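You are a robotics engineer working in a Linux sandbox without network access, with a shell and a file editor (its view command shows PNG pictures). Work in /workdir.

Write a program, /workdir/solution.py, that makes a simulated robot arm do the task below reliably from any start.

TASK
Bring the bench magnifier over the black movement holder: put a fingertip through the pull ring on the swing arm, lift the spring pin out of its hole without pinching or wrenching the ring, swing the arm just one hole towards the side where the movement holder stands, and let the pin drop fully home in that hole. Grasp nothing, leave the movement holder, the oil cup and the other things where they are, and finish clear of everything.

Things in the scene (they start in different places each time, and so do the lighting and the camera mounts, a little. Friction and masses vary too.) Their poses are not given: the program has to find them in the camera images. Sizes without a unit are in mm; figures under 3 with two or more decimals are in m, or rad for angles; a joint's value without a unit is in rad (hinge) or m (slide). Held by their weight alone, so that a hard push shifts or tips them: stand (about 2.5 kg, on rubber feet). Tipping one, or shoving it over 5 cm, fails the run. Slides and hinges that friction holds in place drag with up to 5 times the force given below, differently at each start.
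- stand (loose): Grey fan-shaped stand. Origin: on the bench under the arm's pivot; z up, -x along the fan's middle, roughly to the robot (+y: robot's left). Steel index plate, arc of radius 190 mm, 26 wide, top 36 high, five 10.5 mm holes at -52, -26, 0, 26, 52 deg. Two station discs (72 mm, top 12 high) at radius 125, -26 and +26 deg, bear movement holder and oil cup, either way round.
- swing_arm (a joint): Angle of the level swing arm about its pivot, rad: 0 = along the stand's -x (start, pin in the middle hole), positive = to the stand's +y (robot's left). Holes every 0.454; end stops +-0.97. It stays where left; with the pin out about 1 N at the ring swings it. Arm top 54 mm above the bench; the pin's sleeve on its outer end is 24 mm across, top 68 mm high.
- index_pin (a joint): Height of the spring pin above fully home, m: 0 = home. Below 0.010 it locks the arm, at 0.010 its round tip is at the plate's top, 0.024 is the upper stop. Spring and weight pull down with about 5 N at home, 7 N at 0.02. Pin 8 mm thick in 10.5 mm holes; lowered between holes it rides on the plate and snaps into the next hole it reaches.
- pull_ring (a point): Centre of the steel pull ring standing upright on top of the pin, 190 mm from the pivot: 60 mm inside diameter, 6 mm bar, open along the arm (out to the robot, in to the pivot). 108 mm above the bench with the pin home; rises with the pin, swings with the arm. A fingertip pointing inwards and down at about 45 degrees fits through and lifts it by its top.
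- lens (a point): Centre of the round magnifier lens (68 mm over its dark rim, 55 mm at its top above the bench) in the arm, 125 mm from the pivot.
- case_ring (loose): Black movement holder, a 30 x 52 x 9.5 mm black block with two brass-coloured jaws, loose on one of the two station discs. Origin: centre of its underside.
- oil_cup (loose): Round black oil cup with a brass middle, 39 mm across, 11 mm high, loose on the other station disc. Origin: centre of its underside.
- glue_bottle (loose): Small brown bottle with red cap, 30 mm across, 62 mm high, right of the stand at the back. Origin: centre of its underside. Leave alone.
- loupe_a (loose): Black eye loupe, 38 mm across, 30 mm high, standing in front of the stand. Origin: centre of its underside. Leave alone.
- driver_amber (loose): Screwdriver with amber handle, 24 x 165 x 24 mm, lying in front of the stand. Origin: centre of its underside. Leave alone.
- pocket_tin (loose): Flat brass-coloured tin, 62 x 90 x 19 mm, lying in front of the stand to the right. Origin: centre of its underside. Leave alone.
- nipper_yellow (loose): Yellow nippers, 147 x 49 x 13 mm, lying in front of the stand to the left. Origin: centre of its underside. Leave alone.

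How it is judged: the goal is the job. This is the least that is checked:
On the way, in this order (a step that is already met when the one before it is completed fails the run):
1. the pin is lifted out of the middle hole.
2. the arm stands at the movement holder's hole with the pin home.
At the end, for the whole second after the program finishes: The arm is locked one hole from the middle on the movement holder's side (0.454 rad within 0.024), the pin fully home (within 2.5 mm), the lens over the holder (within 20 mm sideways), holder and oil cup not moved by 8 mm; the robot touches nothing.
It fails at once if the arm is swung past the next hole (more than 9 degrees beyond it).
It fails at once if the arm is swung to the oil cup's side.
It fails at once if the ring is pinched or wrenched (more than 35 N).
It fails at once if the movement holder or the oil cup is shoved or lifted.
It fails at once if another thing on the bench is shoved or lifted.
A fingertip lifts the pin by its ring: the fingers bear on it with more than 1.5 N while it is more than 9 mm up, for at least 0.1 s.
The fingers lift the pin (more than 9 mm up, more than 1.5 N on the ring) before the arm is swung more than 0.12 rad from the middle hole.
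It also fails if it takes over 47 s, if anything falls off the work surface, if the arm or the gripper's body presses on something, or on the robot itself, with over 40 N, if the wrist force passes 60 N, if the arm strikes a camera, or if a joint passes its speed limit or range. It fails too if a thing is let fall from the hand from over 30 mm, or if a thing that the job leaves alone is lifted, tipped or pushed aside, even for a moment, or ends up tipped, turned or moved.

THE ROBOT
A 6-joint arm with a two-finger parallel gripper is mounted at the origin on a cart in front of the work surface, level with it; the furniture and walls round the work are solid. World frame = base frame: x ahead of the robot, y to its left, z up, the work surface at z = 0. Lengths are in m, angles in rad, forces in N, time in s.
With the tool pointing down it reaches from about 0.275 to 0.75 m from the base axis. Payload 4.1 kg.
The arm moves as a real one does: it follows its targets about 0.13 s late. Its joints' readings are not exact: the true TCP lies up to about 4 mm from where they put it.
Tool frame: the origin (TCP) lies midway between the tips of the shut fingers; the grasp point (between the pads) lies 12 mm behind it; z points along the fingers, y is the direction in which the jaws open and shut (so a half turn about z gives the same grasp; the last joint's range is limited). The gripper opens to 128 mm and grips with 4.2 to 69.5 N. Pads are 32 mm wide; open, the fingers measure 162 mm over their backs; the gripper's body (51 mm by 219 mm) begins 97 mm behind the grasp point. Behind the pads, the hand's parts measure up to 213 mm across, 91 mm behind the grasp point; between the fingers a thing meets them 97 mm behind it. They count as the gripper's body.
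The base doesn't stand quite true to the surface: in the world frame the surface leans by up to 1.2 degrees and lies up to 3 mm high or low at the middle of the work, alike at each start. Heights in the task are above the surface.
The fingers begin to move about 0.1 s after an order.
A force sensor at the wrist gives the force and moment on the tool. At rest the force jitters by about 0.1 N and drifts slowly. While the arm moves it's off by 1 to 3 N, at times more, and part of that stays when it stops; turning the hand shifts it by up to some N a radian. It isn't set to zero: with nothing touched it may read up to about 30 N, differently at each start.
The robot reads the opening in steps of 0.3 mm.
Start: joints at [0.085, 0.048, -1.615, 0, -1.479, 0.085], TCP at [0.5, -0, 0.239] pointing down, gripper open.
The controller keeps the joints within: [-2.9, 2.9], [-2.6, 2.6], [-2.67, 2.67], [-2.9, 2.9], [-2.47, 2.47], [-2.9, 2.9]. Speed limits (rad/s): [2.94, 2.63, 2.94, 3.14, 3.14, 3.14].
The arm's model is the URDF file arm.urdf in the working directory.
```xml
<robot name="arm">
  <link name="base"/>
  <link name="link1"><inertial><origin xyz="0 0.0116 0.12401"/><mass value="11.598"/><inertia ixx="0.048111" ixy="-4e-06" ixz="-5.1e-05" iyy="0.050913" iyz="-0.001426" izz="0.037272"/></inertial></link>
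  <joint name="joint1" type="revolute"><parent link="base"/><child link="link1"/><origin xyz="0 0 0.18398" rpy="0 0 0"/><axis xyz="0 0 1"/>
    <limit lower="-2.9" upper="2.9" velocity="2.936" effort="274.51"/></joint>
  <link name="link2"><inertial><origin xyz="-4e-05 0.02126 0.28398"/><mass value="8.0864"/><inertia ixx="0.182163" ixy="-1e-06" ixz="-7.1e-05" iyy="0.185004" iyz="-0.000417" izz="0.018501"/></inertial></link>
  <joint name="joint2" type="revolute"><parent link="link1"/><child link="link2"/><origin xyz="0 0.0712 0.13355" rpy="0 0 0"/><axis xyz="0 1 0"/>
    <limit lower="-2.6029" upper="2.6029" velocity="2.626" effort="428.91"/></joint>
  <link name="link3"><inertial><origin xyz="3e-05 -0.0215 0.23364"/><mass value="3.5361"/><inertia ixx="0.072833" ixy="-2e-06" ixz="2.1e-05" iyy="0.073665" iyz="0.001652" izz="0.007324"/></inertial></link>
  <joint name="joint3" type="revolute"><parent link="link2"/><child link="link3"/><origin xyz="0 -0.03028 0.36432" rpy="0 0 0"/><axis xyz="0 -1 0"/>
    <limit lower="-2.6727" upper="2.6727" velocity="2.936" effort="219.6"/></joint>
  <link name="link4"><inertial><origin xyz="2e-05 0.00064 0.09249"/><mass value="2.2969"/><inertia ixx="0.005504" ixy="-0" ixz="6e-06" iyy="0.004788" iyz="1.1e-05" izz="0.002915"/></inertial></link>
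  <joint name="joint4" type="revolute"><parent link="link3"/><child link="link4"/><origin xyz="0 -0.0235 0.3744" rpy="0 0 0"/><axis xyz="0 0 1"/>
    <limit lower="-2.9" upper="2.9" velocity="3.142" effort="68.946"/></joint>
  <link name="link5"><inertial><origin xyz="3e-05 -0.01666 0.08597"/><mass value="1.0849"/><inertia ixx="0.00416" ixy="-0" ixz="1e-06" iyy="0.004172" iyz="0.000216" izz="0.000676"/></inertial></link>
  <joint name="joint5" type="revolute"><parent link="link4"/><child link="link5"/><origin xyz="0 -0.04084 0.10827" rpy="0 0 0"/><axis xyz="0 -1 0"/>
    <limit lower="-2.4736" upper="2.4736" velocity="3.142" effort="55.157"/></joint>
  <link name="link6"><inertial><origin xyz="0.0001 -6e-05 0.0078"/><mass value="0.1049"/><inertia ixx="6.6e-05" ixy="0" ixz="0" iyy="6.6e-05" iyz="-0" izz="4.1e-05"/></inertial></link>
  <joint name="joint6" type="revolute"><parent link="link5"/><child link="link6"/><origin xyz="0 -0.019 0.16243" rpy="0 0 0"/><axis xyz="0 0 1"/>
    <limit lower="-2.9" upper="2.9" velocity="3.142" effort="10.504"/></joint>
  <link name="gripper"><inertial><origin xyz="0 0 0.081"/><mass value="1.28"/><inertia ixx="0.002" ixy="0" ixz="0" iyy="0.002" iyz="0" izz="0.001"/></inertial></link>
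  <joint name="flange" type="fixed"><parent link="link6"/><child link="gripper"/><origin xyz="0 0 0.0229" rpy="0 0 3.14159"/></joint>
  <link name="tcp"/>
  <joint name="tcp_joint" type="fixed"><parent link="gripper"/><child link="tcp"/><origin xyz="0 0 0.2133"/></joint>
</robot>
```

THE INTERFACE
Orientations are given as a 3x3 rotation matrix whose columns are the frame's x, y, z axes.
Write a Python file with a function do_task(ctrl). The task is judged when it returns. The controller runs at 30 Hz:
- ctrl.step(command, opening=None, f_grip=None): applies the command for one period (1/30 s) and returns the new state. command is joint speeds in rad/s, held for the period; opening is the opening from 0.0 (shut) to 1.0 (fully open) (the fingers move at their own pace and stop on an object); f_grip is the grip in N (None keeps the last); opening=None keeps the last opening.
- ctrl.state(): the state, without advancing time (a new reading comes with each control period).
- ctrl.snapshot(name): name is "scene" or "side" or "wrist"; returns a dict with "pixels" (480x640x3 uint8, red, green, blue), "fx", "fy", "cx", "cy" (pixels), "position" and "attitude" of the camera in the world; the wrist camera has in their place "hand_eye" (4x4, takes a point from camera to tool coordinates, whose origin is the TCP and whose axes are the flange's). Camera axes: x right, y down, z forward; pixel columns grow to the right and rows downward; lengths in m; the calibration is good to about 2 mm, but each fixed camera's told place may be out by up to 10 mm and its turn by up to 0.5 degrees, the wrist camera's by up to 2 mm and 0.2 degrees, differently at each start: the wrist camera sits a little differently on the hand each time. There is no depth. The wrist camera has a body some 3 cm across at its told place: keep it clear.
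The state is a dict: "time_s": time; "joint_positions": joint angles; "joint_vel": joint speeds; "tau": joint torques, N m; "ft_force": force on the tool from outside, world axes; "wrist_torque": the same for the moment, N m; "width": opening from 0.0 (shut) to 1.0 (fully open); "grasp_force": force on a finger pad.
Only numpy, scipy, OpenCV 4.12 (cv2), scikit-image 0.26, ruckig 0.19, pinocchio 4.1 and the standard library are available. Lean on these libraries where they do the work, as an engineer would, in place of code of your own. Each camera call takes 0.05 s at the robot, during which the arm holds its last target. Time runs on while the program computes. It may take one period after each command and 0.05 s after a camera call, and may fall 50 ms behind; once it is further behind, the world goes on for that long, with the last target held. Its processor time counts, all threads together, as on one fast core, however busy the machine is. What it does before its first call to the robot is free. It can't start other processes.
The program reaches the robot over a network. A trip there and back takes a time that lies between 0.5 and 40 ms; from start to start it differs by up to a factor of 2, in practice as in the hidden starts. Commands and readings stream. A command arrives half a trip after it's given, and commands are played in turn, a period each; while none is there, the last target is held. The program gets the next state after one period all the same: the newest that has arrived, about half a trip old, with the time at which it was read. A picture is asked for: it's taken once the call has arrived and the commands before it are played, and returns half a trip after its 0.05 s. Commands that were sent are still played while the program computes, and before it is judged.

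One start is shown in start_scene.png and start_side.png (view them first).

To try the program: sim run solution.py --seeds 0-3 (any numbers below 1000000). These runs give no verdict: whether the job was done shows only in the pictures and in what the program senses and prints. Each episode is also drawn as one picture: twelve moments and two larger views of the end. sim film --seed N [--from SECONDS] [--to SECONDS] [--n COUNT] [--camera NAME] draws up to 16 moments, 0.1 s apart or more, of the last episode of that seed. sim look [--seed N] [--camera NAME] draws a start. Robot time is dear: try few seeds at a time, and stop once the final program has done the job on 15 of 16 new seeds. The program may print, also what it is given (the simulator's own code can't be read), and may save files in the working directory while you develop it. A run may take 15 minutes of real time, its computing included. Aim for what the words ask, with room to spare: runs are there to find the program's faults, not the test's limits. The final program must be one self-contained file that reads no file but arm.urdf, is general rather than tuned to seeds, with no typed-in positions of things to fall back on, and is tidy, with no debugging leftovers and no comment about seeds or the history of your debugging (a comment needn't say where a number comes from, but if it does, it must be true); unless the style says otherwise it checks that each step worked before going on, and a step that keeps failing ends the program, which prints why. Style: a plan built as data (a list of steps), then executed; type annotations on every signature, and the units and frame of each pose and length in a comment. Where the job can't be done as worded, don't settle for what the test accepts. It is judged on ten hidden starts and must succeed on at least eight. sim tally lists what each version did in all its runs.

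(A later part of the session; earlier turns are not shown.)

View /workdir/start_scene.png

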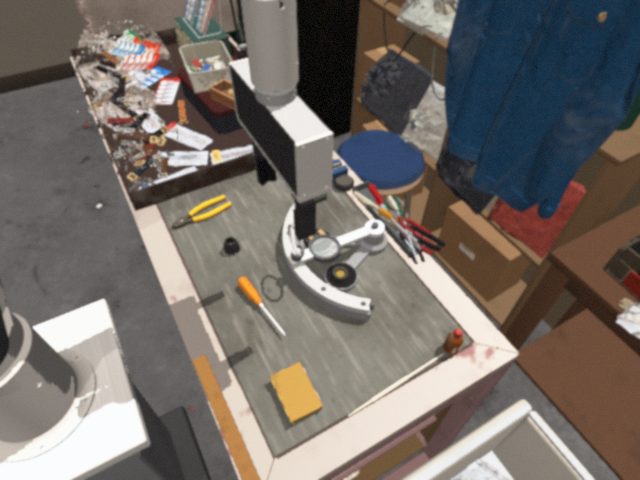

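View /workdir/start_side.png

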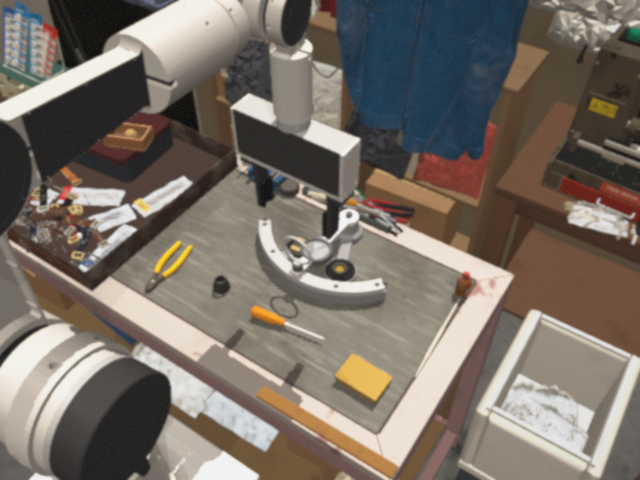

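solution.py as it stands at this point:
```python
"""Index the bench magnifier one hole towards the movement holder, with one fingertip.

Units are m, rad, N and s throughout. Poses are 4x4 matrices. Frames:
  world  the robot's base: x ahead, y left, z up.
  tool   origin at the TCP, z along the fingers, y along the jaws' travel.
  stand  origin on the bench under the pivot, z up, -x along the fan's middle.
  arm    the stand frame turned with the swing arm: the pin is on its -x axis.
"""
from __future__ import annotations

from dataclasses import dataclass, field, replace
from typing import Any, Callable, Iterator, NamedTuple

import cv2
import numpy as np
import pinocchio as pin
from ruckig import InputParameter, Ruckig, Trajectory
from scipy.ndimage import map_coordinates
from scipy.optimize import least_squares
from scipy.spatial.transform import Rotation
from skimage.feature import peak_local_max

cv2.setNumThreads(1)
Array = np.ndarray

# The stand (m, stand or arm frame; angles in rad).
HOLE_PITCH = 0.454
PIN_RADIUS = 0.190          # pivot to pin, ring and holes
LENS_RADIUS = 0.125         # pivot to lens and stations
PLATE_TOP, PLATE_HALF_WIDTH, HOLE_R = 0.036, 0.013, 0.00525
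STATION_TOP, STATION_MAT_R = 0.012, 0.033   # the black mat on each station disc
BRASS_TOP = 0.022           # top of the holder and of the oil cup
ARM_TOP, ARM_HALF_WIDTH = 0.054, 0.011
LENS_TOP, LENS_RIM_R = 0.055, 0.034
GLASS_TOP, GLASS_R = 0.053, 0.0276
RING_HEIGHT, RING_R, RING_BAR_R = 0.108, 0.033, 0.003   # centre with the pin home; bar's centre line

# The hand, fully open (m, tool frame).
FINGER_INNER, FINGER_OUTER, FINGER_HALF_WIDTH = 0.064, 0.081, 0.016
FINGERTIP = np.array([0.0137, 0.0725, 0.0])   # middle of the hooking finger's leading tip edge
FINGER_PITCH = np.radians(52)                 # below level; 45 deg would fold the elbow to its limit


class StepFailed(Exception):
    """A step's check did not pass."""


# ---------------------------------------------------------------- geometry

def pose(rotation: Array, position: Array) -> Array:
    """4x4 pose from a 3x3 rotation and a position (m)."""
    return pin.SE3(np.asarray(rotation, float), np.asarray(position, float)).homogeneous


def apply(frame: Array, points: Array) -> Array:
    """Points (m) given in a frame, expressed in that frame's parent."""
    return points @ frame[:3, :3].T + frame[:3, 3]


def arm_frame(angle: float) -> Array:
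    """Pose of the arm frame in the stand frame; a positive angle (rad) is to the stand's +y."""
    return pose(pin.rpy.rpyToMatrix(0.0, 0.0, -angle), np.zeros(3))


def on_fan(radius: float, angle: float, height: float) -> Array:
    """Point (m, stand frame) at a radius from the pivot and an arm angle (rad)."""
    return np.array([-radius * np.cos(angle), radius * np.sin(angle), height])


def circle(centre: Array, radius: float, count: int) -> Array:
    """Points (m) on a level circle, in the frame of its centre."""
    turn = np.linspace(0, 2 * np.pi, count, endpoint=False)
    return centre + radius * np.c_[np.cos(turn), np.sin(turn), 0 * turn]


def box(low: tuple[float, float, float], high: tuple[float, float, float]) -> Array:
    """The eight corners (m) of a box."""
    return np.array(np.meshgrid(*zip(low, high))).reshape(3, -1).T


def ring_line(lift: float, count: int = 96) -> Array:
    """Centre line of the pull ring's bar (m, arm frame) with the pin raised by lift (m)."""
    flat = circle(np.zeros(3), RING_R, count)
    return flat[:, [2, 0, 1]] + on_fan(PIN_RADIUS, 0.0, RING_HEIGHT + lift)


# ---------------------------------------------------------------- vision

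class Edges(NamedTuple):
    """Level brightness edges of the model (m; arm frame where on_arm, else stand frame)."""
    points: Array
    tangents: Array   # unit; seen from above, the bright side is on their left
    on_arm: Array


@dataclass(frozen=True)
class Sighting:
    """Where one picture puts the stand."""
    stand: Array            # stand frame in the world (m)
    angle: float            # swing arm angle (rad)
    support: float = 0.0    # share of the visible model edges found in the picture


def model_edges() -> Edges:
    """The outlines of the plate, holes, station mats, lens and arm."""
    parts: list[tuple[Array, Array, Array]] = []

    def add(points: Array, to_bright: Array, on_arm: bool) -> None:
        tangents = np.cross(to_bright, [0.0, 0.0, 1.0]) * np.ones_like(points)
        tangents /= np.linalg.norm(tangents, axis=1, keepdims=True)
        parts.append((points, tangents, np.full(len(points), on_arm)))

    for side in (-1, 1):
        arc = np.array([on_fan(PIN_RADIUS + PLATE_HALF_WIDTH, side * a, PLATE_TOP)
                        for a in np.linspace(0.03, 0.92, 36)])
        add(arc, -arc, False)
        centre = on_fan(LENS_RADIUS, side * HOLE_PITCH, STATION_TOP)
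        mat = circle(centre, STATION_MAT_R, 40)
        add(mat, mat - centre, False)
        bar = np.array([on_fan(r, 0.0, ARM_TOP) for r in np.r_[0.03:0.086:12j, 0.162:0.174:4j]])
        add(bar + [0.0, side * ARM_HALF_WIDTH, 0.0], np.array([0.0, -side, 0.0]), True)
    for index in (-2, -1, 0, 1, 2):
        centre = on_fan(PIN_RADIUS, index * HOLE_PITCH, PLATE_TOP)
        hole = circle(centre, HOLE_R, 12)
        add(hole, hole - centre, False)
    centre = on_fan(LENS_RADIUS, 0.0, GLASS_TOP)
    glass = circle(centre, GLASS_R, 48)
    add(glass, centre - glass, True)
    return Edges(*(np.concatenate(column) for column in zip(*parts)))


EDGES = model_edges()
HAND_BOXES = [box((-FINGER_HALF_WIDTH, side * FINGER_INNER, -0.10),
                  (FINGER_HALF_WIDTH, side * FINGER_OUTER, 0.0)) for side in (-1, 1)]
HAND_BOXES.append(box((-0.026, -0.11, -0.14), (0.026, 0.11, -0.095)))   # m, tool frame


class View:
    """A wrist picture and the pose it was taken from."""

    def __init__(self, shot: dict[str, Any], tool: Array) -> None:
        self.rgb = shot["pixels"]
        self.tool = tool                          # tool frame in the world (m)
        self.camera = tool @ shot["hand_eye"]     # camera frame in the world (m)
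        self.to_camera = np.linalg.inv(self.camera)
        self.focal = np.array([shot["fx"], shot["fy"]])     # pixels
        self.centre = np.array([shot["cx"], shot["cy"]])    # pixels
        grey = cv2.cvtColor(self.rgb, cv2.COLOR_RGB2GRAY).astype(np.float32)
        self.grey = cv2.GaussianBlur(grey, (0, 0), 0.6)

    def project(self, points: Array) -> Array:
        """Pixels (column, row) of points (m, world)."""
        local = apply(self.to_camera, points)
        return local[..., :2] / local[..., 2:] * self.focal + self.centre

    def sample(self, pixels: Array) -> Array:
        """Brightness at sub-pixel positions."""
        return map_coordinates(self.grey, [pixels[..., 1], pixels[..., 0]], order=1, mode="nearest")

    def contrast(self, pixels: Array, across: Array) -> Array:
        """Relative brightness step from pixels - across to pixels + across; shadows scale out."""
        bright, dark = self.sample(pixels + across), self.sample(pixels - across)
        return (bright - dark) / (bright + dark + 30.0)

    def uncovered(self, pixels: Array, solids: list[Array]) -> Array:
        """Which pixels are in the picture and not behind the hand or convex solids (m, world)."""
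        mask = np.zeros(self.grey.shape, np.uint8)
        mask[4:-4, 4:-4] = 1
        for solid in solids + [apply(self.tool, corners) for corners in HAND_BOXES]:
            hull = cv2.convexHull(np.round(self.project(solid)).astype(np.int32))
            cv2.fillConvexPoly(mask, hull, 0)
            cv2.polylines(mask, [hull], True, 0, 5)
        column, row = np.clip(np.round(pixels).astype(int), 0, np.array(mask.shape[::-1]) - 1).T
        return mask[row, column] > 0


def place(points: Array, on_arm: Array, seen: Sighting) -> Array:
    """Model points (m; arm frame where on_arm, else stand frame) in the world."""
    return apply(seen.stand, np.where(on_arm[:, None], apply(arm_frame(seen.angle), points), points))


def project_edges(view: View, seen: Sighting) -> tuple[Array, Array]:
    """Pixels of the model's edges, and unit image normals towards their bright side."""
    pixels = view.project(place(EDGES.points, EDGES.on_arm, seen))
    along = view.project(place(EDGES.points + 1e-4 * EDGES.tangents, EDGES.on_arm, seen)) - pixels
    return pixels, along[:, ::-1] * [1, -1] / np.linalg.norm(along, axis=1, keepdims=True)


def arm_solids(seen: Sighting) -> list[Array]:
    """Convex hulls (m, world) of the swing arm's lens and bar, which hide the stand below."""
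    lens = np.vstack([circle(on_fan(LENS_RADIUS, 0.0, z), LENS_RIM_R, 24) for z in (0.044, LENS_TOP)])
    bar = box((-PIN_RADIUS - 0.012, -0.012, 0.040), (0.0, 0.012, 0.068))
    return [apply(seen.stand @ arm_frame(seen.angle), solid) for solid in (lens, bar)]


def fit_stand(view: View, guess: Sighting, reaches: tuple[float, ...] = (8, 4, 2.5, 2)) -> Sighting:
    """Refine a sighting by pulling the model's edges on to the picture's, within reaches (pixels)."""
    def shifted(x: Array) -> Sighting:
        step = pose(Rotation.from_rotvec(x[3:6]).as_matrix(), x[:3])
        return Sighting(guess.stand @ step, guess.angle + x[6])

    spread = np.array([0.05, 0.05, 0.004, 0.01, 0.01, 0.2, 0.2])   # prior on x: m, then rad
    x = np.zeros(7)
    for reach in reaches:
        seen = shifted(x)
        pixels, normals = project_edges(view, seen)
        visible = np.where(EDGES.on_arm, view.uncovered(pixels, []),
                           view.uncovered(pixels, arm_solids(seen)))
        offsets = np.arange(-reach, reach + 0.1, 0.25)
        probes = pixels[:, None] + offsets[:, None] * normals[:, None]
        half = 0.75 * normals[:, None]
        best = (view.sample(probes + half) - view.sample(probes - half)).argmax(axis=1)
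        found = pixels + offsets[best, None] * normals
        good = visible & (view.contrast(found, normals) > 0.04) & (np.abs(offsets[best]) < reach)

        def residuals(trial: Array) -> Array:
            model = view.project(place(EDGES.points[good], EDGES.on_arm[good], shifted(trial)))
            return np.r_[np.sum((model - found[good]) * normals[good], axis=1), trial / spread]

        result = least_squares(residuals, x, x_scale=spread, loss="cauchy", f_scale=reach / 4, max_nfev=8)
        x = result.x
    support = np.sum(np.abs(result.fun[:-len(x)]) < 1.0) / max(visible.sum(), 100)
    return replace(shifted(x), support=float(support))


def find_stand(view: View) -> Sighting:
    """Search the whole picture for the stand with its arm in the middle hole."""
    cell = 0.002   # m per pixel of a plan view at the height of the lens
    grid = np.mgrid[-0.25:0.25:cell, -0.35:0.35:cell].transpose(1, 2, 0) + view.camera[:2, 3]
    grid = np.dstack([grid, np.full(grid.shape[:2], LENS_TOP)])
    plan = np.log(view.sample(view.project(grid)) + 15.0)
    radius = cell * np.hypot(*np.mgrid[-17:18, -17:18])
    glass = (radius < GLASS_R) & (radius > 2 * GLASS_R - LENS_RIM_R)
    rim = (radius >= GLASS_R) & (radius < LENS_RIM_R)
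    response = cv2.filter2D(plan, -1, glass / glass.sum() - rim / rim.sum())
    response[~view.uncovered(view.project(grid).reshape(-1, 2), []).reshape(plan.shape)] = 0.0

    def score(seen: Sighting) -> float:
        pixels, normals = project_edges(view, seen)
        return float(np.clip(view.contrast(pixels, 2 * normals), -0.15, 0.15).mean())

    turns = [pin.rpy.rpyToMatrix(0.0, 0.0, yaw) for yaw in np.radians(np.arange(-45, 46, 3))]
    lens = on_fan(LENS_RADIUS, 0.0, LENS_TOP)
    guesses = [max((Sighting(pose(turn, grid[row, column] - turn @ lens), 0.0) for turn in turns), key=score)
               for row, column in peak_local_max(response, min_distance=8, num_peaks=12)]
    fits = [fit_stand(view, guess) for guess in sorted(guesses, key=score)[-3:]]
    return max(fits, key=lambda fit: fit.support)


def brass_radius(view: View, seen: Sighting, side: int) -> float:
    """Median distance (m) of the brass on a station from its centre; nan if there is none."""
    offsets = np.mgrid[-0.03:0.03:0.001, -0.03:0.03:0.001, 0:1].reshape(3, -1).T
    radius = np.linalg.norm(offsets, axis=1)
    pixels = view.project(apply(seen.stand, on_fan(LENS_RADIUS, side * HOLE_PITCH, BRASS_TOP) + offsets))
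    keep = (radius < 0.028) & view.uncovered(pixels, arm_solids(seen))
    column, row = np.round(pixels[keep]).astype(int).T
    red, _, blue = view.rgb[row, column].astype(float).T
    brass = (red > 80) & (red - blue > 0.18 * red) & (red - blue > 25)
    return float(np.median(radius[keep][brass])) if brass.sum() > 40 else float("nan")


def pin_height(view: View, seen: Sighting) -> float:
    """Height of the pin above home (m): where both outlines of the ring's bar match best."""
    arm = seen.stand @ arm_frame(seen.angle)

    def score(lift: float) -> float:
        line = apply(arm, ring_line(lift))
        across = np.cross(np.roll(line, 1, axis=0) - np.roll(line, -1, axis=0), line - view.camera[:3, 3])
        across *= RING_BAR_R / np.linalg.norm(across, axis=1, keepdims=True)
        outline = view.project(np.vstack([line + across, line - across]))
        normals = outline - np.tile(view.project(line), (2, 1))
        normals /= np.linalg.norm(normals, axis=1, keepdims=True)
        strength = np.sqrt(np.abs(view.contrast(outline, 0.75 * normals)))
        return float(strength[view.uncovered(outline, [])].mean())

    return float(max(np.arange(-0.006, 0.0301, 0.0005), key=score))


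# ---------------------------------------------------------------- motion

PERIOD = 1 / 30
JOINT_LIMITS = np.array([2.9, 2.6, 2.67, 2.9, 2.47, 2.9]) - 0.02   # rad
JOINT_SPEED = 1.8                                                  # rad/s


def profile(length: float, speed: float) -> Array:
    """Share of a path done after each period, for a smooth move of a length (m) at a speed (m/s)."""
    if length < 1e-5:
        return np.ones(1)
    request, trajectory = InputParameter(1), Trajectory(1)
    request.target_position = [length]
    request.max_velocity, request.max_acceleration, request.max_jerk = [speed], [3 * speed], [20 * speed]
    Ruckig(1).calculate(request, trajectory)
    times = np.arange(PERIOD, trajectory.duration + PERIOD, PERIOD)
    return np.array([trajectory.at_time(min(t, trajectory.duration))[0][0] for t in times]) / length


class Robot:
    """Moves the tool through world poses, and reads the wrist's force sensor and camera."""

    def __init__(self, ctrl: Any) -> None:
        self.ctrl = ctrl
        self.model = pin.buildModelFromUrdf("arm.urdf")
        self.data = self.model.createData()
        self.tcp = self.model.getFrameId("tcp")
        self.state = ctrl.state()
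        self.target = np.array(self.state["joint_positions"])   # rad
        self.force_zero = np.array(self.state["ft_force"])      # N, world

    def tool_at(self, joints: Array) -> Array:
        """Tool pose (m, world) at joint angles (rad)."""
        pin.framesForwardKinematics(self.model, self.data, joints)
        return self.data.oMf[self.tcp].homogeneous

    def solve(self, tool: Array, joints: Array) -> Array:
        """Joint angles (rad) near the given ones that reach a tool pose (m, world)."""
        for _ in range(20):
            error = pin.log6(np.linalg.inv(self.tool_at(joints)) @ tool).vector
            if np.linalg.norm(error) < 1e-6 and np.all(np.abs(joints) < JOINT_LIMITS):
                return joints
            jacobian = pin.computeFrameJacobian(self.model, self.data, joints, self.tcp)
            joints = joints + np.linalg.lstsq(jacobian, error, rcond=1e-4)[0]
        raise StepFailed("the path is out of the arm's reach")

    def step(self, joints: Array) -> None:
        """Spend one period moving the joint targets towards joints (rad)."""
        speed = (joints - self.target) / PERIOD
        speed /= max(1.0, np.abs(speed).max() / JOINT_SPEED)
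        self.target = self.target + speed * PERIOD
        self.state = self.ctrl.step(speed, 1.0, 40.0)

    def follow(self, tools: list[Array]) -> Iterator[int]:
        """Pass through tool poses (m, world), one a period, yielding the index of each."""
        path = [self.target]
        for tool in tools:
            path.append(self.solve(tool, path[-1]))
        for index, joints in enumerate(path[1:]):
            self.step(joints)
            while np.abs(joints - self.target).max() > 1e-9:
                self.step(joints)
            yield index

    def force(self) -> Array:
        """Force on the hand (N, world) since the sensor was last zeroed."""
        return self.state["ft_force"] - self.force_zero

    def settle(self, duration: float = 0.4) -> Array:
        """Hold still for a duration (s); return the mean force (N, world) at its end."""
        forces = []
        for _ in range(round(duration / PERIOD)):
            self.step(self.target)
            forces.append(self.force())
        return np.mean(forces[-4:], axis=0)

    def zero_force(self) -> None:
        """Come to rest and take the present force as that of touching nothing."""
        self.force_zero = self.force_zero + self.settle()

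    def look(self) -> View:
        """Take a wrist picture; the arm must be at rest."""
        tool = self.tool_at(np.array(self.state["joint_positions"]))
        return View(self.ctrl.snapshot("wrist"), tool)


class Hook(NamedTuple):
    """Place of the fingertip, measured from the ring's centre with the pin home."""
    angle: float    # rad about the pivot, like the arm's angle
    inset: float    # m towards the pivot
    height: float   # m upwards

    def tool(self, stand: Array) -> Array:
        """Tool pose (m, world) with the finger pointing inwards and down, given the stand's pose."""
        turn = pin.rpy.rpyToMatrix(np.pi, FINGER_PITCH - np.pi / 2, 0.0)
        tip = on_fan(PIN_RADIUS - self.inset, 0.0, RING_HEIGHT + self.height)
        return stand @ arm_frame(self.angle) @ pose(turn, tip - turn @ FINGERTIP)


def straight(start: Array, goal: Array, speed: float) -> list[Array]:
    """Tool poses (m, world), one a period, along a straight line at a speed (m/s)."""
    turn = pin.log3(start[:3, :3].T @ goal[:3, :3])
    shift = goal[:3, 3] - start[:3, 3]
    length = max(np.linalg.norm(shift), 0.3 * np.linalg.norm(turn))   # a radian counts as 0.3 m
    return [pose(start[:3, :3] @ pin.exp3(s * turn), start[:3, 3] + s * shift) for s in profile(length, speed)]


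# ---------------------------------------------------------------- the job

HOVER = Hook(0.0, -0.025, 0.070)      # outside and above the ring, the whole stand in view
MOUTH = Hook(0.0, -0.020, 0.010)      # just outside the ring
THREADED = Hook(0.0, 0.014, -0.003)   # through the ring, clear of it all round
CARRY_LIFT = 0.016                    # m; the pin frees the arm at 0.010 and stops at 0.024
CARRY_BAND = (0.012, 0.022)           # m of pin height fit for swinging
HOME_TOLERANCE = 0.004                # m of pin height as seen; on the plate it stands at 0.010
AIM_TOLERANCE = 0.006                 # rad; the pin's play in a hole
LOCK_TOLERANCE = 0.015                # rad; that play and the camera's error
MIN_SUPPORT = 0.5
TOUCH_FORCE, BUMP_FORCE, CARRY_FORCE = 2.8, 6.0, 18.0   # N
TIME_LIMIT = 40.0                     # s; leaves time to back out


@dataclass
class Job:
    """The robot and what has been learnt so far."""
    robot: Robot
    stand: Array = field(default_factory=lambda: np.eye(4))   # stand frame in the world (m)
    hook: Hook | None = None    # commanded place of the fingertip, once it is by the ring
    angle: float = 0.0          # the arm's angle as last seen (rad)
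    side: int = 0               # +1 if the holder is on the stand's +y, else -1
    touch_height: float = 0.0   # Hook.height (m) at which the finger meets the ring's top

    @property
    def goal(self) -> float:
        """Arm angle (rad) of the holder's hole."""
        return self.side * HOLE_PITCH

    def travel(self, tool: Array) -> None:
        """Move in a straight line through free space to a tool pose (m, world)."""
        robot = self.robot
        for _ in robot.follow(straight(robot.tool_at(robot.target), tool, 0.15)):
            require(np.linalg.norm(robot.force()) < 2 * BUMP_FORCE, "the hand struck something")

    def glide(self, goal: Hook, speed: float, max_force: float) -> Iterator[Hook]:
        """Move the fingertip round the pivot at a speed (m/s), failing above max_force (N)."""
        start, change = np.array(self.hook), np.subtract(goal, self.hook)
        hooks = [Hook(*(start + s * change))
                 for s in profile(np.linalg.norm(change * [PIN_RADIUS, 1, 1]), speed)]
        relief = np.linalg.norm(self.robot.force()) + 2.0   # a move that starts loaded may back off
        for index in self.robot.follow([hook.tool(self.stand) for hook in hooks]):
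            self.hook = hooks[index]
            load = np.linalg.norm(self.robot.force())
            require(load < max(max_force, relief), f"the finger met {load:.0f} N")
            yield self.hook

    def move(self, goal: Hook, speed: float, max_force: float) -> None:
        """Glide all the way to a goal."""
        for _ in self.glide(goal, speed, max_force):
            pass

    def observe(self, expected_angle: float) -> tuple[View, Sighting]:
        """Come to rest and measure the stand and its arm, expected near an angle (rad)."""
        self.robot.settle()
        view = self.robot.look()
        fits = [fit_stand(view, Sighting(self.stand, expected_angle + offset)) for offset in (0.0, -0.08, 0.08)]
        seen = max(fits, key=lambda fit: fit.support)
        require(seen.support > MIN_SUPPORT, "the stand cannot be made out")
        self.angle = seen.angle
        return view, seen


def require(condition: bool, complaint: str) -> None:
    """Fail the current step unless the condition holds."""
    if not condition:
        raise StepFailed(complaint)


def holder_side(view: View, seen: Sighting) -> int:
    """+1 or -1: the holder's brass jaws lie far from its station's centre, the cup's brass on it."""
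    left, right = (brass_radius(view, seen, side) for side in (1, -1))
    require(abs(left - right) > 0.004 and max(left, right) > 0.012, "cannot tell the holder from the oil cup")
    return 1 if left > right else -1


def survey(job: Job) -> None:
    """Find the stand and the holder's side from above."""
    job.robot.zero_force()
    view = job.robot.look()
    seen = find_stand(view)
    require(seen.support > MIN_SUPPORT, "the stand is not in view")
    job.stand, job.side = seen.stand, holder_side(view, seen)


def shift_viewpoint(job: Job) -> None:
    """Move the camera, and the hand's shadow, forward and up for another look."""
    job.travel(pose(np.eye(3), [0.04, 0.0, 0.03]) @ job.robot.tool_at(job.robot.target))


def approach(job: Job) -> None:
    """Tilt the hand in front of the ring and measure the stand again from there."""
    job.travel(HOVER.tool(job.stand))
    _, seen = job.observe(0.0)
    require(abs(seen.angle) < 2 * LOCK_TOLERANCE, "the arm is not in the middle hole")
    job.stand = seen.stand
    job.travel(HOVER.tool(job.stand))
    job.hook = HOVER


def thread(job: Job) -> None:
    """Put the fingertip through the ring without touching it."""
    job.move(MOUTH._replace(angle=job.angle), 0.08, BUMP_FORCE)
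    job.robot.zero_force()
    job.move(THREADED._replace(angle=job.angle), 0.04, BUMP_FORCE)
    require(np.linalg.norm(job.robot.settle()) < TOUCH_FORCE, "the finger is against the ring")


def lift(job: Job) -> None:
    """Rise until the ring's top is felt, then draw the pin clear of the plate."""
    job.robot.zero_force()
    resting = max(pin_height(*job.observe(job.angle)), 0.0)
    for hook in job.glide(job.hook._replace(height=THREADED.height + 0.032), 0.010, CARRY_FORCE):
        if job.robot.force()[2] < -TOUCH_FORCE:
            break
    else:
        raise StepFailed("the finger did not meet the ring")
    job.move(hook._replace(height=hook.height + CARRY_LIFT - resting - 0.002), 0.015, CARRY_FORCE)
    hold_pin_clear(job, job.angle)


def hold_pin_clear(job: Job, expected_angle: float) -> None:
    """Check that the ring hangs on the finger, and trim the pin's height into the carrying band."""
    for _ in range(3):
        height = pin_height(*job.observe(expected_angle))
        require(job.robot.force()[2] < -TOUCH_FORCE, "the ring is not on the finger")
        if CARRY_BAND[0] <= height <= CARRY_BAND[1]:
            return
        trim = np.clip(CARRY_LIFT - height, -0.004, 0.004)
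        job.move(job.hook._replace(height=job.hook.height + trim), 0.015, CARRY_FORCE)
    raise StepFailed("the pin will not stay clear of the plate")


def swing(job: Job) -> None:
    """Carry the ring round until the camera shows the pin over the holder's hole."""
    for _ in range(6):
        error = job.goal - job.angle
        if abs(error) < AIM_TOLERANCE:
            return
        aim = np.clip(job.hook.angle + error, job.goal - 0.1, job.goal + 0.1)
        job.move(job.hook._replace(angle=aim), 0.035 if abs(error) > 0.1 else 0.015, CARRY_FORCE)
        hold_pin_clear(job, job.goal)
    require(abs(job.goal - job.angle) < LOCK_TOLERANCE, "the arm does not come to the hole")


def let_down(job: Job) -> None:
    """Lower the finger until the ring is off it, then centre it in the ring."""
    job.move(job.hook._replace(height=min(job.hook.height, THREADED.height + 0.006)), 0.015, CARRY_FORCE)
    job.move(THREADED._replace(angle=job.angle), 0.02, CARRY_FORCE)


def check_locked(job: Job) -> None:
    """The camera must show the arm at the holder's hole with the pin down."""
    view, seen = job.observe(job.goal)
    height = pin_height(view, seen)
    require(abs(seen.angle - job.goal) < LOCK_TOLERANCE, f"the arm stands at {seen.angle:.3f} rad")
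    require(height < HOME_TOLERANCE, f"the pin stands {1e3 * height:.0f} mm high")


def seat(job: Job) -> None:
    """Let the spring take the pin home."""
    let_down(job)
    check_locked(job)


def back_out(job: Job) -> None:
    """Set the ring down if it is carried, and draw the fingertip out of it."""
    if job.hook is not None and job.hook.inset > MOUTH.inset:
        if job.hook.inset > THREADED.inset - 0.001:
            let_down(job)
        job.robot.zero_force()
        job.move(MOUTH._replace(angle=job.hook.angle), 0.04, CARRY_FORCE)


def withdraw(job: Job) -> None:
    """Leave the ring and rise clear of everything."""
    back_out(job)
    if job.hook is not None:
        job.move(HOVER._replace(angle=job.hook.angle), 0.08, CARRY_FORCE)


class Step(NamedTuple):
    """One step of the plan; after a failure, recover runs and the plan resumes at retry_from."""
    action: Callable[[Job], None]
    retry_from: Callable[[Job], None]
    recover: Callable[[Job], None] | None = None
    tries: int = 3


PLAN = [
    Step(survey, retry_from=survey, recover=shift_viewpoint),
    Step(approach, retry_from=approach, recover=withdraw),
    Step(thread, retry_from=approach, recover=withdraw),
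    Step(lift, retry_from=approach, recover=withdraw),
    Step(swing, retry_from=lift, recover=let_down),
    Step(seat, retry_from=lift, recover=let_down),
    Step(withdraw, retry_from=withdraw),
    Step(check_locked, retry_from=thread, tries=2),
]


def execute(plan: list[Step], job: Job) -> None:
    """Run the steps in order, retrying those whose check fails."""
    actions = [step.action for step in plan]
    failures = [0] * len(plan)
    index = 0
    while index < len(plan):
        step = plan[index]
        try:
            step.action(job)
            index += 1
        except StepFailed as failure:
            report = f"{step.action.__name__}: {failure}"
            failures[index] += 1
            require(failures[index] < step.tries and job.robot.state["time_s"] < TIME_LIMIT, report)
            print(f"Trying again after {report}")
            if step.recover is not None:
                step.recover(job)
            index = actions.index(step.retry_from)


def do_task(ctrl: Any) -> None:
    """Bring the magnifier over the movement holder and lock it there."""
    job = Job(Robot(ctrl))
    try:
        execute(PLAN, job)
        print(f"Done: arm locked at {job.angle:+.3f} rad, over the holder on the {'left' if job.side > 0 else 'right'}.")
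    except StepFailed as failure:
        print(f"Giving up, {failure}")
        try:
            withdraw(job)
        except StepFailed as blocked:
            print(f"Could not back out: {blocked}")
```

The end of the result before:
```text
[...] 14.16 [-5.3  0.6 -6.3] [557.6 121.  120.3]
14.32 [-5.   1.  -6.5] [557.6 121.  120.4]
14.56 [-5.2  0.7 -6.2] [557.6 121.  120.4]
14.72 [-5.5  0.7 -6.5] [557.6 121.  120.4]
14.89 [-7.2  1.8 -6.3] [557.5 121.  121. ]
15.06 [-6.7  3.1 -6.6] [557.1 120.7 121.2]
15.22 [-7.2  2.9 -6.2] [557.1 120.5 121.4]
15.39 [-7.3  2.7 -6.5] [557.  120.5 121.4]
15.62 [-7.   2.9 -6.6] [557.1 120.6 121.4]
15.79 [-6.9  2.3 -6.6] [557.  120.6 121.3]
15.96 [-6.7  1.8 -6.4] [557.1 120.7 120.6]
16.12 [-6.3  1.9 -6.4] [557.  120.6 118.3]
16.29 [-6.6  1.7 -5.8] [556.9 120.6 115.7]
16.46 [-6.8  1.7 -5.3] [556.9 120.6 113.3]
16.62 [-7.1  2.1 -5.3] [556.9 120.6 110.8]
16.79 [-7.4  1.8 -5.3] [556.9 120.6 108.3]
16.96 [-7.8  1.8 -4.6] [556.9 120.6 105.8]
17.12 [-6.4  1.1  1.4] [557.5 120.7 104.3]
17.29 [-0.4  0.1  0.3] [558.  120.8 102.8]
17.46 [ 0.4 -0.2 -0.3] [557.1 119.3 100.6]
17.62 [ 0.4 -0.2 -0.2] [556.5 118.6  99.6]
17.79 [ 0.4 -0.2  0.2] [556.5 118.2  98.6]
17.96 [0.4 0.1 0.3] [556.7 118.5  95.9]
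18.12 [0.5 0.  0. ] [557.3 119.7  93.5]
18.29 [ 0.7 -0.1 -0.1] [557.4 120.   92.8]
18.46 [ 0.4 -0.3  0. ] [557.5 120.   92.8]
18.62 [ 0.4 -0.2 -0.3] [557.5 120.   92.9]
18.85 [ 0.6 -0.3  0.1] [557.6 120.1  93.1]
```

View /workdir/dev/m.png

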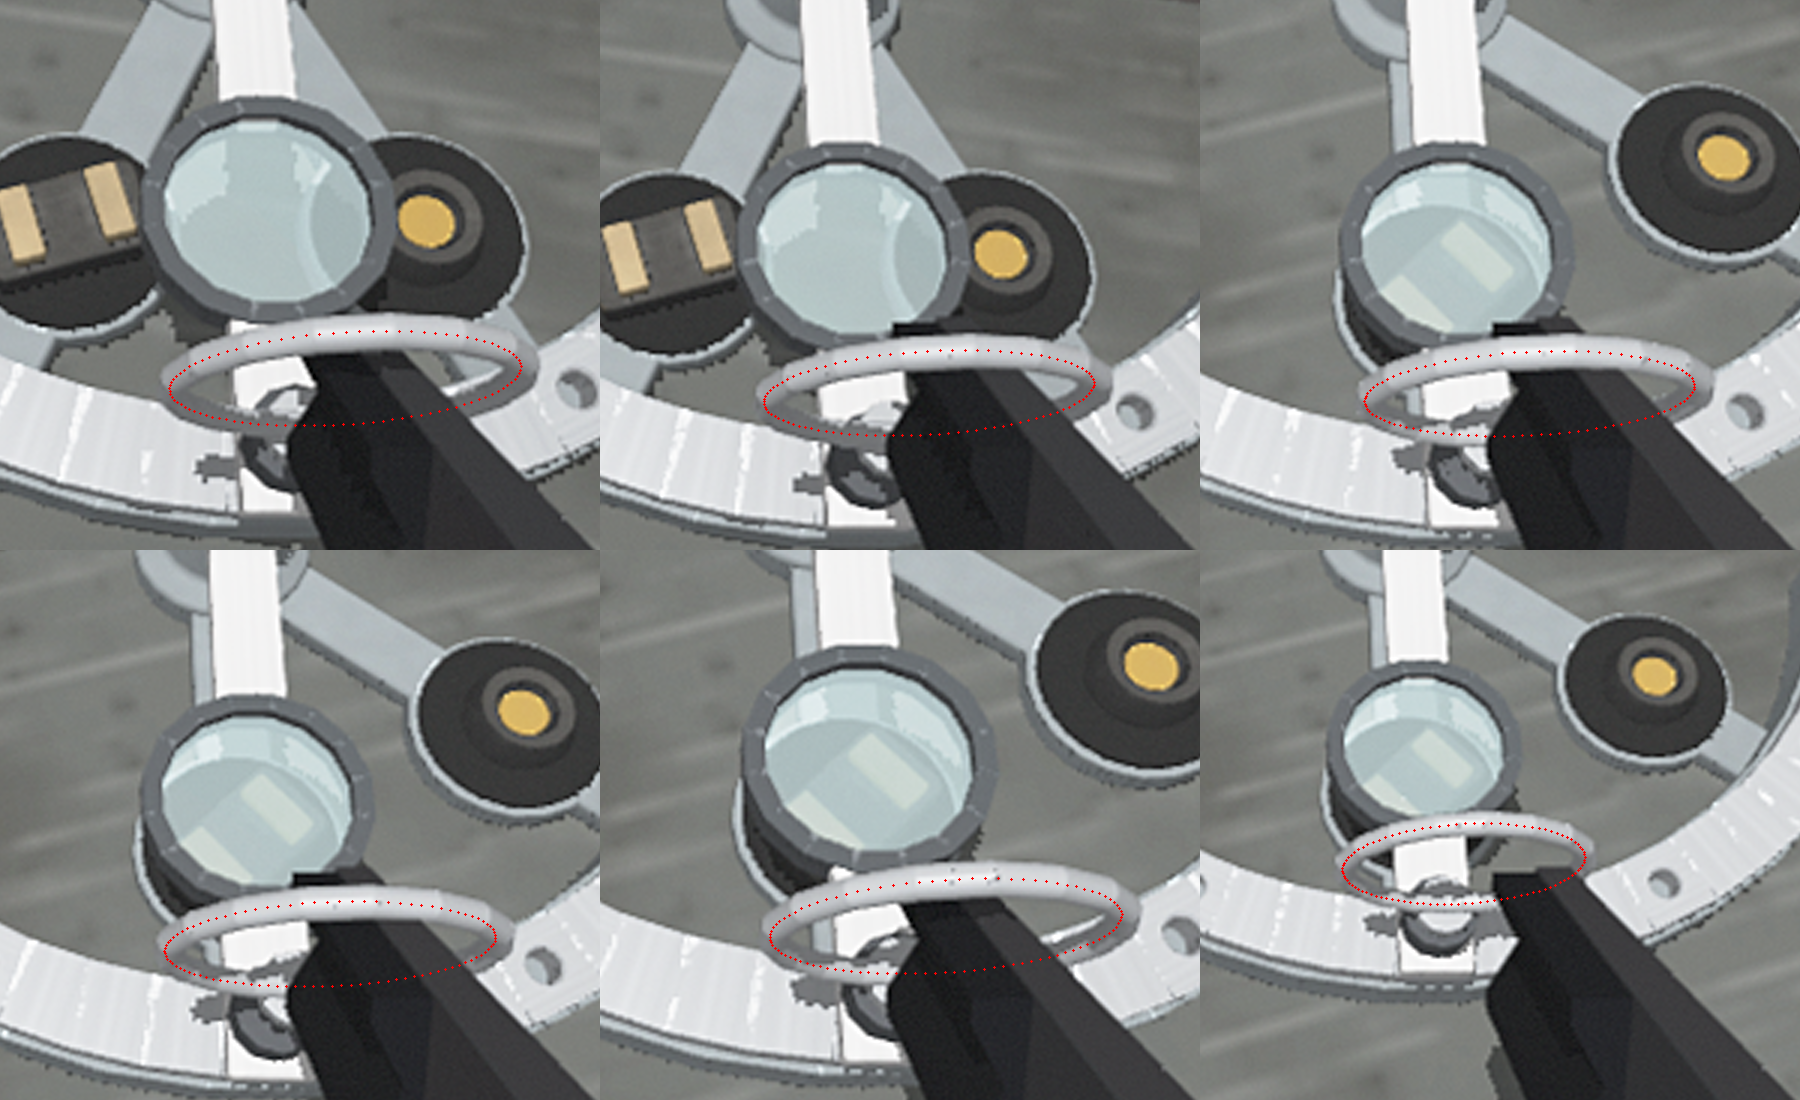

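```bash
cd /workdir; python - <<'E'
s=open('solution.py').read()
def rep(a,b):
    global s
    assert s.count(a)==1,a
    s=s.replace(a,b)
rep("THREADED = Hook(0.0, 0.014, -0.003) ","THREADED = Hook(0.0, 0.015, -0.005) ")
rep("CARRY_LIFT = 0.016 ","CARRY_LIFT = 0.017 ")
rep("CARRY_BAND = (0.012, 0.022)           # m of pin height fit for swinging\n","CARRY_BAND = (0.0125, 0.0215)         # m of pin height fit for swinging\nEASE = 0.0015                         # m of inset given up in each long move under load\n")
rep("    touch_height: float = 0.0   # Hook.height (m) at which the finger meets the ring's top\n","    carrying: bool = False      # the finger may be bearing the ring\n")
rep('''        return stand @ arm_frame(self.angle) @ pose(turn, tip - turn @ FINGERTIP)
''','''        return stand @ arm_frame(self.angle) @ pose(turn, tip - turn @ FINGERTIP)

    def eased(self, amount: float) -> Hook:
        """The place reached by drawing the finger back along itself by an amount of inset (m).

        The ring keeps its height, and friction takes up the sloping finger's inward push on it.
        """
        return Hook(self.angle, self.inset - amount, self.height + amount * np.tan(FINGER_PITCH))
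''')
a=s.index("def approach");b=s.index("def thread")
s=s[:a]+'''def approach(job: Job) -> None:
    """Tilt the hand in front of the ring, and check from there that the arm is in the middle hole."""
    job.travel(HOVER.tool(job.stand))
    _, seen = job.observe(0.0)
    require(abs(seen.angle) < 2 * LOCK_TOLERANCE, "the arm is not in the middle hole")
    job.stand = seen.stand


def line_up(job: Job) -> None:
    """Measure the stand with the hand tilted as it will work, and face the ring squarely."""
    job.stand = job.observe(job.angle)[1].stand
    hover = HOVER._replace(angle=job.angle)
    job.travel(hover.tool(job.stand))
    job.hook = hover


'''+s[b:]
rep('''    resting = max(pin_height(*job.observe(job.angle)), 0.0)
''','''    resting = np.clip(pin_height(*job.observe(job.angle)), 0.0, 0.010)   # m; home or on the plate
    job.carrying = True
''')
rep("hook._replace(height=hook.height + CARRY_LIFT - resting - 0.002), 0.015","hook._replace(height=hook.height + CARRY_LIFT - resting).eased(EASE), 0.015")
rep('''        job.move(job.hook._replace(angle=aim), 0.035 if abs(error) > 0.1 else 0.015, CARRY_FORCE)
''','''        if abs(error) > 0.1:
            job.move(job.hook._replace(angle=aim).eased(EASE), 0.035, CARRY_FORCE)
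        else:
            job.move(job.hook._replace(angle=aim), 0.015, CARRY_FORCE)
''')
rep('''    job.move(job.hook._replace(height=min(job.hook.height, THREADED.height + 0.006)), 0.015, CARRY_FORCE)
    job.move(THREADED._replace(angle=job.angle), 0.02, CARRY_FORCE)
''','''    free = THREADED._replace(angle=job.hook.angle).eased(THREADED.inset - job.hook.inset + EASE)
    job.move(free._replace(height=free.height + 0.004), 0.015, CARRY_FORCE)
    job.move(THREADED._replace(angle=job.angle), 0.02, CARRY_FORCE)
    job.carrying = False
''')
a=s.index("def back_out");b=s.index("class Step(")
s=s[:a]+'''def withdraw(job: Job) -> None:
    """Set the ring down if it is carried, draw the fingertip out and rise clear of everything."""
    if job.hook is None:
        return
    if job.carrying:
        let_down(job)
    if job.hook.inset > MOUTH.inset + 0.001:
        job.move(MOUTH._replace(angle=job.hook.angle), 0.04, CARRY_FORCE)
    job.move(HOVER._replace(angle=job.hook.angle), 0.08, CARRY_FORCE)
    require(np.linalg.norm(job.robot.settle()) < BUMP_FORCE, "the hand is still touching something")


'''+s[b:]
rep('''    Step(approach, retry_from=approach, recover=withdraw),
    Step(thread, retry_from=approach, recover=withdraw),
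    Step(lift, retry_from=approach, recover=withdraw),
''','''    Step(approach, retry_from=survey, recover=shift_viewpoint),
    Step(line_up, retry_from=line_up),
    Step(thread, retry_from=line_up, recover=withdraw),
    Step(lift, retry_from=line_up, recover=withdraw),
''')
rep("Step(check_locked, retry_from=thread, tries=2)","Step(check_locked, retry_from=line_up, tries=2)")
rep('''        print(f"Done: arm locked at {job.angle:+.3f} rad, over the holder on the {'left' if job.side > 0 else 'right'}.")
''','''        print(f"Done: the arm is locked over the holder at {job.angle:+.3f} rad.")
''')
open('solution.py','w').write(s)
E
python - <<'E'
from solution import *
class C:
    def state(s): return dict(joint_positions=[0.085,0.048,-1.615,0,-1.479,0.085],ft_force=np.zeros(3))
r=Robot(C())
import solution; solution.JOINT_LIMITS[:]=9
for px in (.68,.69,.70,.73):
  mx=np.zeros(6);m5=9
  for py in (-.08,-.04,0,.04,.08):
    for yaw in (-.23,-.1,0,.1,.23):
      st=pose(pin.rpy.rpyToMatrix(0,.015,yaw),[px,py,-.006])
      q=r.target
      for T in straight(r.tool_at(q),HOVER.tool(st),.3): q=r.solve(T,q)
      q0=q
      for sd in(1,-1):
        q=q0
        for h in [MOUTH,THREADED]+[THREADED._replace(angle=sd*a) for a in np.linspace(0,.5,8)]+[MOUTH._replace(angle=sd*.454),HOVER._replace(angle=sd*.454)]:
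          q=r.solve(h.tool(st),q);mx=np.maximum(mx,abs(q));m5=min(m5,abs(q[4]))
  print(px,mx.round(3),m5)
E
cat solution.py dev/log_tail.py > dev/logged.py; sim run dev/logged.py --seeds 19;  sim run dev/logged.py --seeds 3; sim run dev/logged.py --seeds 14
```

```text
0.68 [0.93  0.83  2.673 0.902 1.25  1.955] 0.4130634189124082
0.69 [0.913 0.78  2.647 0.905 1.24  1.942] 0.39505265833533515
0.7 [0.898 0.733 2.621 0.907 1.23  1.928] 0.3792323434245181
0.73 [0.854 0.6   2.545 0.911 1.213 1.888] 0.3431609685869031
seed 19: ran (25.07 s, 0.37 s of it while the program computed)
  peaks (forces smoothed over 0.04 s; joint_speed as a share of its limit): {'wrist_N': 7.57, 'joint_speed': 0.42}
  printed:
    t=2.8 hook=None ang=0.0014 sup=0.88 F=[0.1808 -0.2349 -0.2541] ring0=[536.1 93.5 105.0]
    t=3.3 hook=None ang=0.0015 sup=0.89 F=[0.2741 -0.07406 0.05145] ring0=[536.1 93.4 105.0]
    t=8.0 hook=[0.0015 0.015 -0.005] ang=0.0005 sup=0.93 F=[0.09425 -0.001458 -0.07469] ring0=[535.9 93.6 104.5] pin=0.5
    t=11.8 hook=[0.0015 0.0135 0.0263] ang=0.0007 sup=0.94 F=[-0.4262 0.4337 -6.9] ring0=[536.1 93.7 104.7] pin=17.0
    t=15.3 hook=[0.4549 0.012 0.0283] ang=0.4431 sup=0.95 F=[-0.5 -0.4273 -6.8] ring0=[536.6 93.7 105.4] pin=16.0
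    t=16.4 hook=[0.4658 0.012 0.0283] ang=0.4556 sup=0.94 F=[-1.3 -1.3 -7.0] ring0=[536.5 93.7 105.3] pin=15.5
    t=20.0 hook=[0.4556 0.015 -0.005] ang=0.4552 sup=0.95 F=[0.07331 0.04876 0.01013] ring0=[536.5 93.8 104.8] pin=0.5
    t=23.6 hook=[0.4556 -0.025 0.07] ang=0.4560 sup=0.89 F=[0.12 0.03615 -0.3569] ring0=[536.5 93.4 105.6] pin=0.5
    Done: the arm is locked over the holder at +0.456 rad.
seed 19 drawn, picture: /workdir/pics/film_5_19.png
1 run
seed 3: ran (23.9 s, 0.4 s of it while the program computed)
  peaks (forces smoothed over 0.04 s; joint_speed as a share of its limit): {'wrist_N': 9.04, 'joint_speed': 0.29}
  printed:
    t=2.8 hook=None ang=0.0002 sup=0.90 F=[-0.365 -0.2189 -0.274] ring0=[514.6 -43.2 106.3]
    t=3.2 hook=None ang=-0.0000 sup=0.89 F=[-0.207 -0.3869 -0.3308] ring0=[514.6 -43.2 106.1]
    t=7.9 hook=[-0 0.015 -0.005] ang=0.0007 sup=0.87 F=[0.08499 -0.2213 0.01598] ring0=[514.6 -43.2 106.5] pin=0.0
    t=11.7 hook=[-0 0.0135 0.0265] ang=0.0012 sup=0.91 F=[-0.7 1.1 -7.2] ring0=[514.7 -43.4 106.8] pin=18.0
    t=15.2 hook=[-0.4552 0.012 0.0284] ang=-0.4488 sup=0.91 F=[-3.4 0.1147 -7.1] ring0=[515.1 -44.2 106.9] pin=19.0
    t=18.8 hook=[-0.4488 0.015 -0.005] ang=-0.4510 sup=0.91 F=[0.2229 -0.2303 -0.09277] ring0=[515.0 -44.2 106.3] pin=0.5
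    t=22.5 hook=[-0.4488 -0.025 0.07] ang=-0.4514 sup=0.91 F=[0.364 0.4751 0.1068] ring0=[515.0 -43.9 106.7] pin=0.0
    Done: the arm is locked over the holder at -0.451 rad.
seed 3 drawn, picture: /workdir/pics/film_6_3.png
1 run
seed 14: ran (23.93 s, 0.27 s of it while the program computed)
  peaks (forces smoothed over 0.04 s; joint_speed as a share of its limit): {'wrist_N': 8.13, 'joint_speed': 0.29}
  printed:
    t=2.8 hook=None ang=0.0014 sup=0.89 F=[-0.09876 0.06921 -0.2014] ring0=[530.2 10.5 105.0]
    t=3.3 hook=None ang=0.0003 sup=0.90 F=[-0.1547 0.2344 -0.09469] ring0=[530.1 10.6 105.0]
    t=8.0 hook=[0.0003 0.015 -0.005] ang=0.0011 sup=0.88 F=[-0.01659 0.1365 -0.1759] ring0=[529.7 10.5 104.7] pin=0.5
    t=11.8 hook=[0.0003 0.0135 0.027] ang=0.0015 sup=0.91 F=[-0.1861 0.4675 -7.1] ring0=[530.0 10.3 105.0] pin=19.0
    t=15.3 hook=[-0.4552 0.012 0.0289] ang=-0.4517 sup=0.93 F=[-2.2 -0.7 -7.2] ring0=[530.6 9.8 105.5] pin=17.5
    t=18.9 hook=[-0.4517 0.015 -0.005] ang=-0.4526 sup=0.93 F=[0.3648 -0.0958 -0.01304] ring0=[530.6 9.5 104.9] pin=0.0
    t=22.5 hook=[-0.4517 -0.025 0.07] ang=-0.4521 sup=0.91 F=[-0.05019 -0.2421 0.04201] ring0=[531.0 9.6 105.1] pin=0.0
    Done: the arm is locked over the holder at -0.452 rad.
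seed 14 drawn, picture: /workdir/pics/film_7_14.png
1 run
```

```bash
cd /workdir; python - <<'E'
s=open('solution.py').read()
s=s.replace("TIME_LIMIT = 40.0                     # s; leaves time to back out","RETRY_DEADLINE = 32.0                 # s; a later retry would not finish in time")
s=s.replace("< TIME_LIMIT","< RETRY_DEADLINE")
s=s.replace("MIN_SUPPORT = 0.5\n","MIN_SUPPORT = 0.5                     # share of the model's edges that a sighting must match\n")
open('solution.py','w').write(s)
E
cat solution.py dev/log_tail.py > dev/miss.py; cat >> dev/miss.py <<'E'
_sw=swing; _n=[0]
def bad(job):
    _n[0]+=1
    if _n[0]>1: return _sw(job)
    job.move(job.hook._replace(angle=job.goal*.88).eased(EASE),.035,CARRY_FORCE); hold_pin_clear(job,job.goal)
PLAN[5]=PLAN[5]._replace(action=bad)
E
sim run dev/miss.py --seeds 20
```

View /workdir/pics/film_5_19.png

```text
seed 20: ran (34.98 s, 0.32 s of it while the program computed)
  peaks (forces smoothed over 0.04 s; joint_speed as a share of its limit): {'wrist_N': 8.1, 'joint_speed': 0.24}
  printed:
    t=2.8 hook=None ang=0.0048 sup=0.86 F=[-0.3186 0.002589 0.1515] ring0=[524.5 -8.7 107.0]
    t=3.2 hook=None ang=0.0050 sup=0.88 F=[-0.3047 0.05366 -0.04506] ring0=[524.6 -8.5 107.0]
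    t=7.9 hook=[0.005 0.015 -0.005] ang=0.0044 sup=0.89 F=[0.2358 -0.02364 -0.4411] ring0=[524.6 -8.3 106.7] pin=1.0
    t=11.5 hook=[0.005 0.0135 0.0248] ang=0.0059 sup=0.94 F=[-0.6 0.7 -7.2] ring0=[524.6 -8.6 106.8] pin=19.0
    t=14.6 hook=[0.3995 0.012 0.0268] ang=0.3865 sup=0.94 F=[-0.7 -0.2637 -7.0] ring0=[524.7 -7.9 106.9] pin=18.5
    t=18.1 hook=[0.3865 0.015 -0.005] ang=0.3861 sup=0.89 F=[0.3935 0.3668 -0.2194] ring0=[524.8 -7.7 106.7] pin=10.5
    Trying again after seat: the arm stands at 0.386 rad
    t=20.8 hook=[0.3861 0.015 -0.005] ang=0.3859 sup=0.92 F=[0.2893 -0.3992 -0.2172] ring0=[524.8 -7.7 106.7] pin=10.5
    t=24.6 hook=[0.3861 0.0135 0.0248] ang=0.3866 sup=0.92 F=[-0.302 0.4166 -7.2] ring0=[524.8 -7.9 107.0] pin=18.5
    t=26.5 hook=[0.4536 0.0135 0.0248] ang=0.4508 sup=0.96 F=[-2.8 -2.2 -7.1] ring0=[524.9 -7.8 106.7] pin=18.0
    t=29.9 hook=[0.4508 0.015 -0.005] ang=0.4511 sup=0.93 F=[0.2401 -0.1304 -0.09976] ring0=[525.0 -7.6 106.7] pin=0.5
    t=33.5 hook=[0.4508 -0.025 0.07] ang=0.4531 sup=0.90 F=[-0.04938 -0.2838 -0.3486] ring0=[525.0 -8.0 106.7] pin=1.0
    Done: the arm is locked over the holder at +0.453 rad.
seed 20 drawn, picture: /workdir/pics/film_8_20.png
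1 run
```

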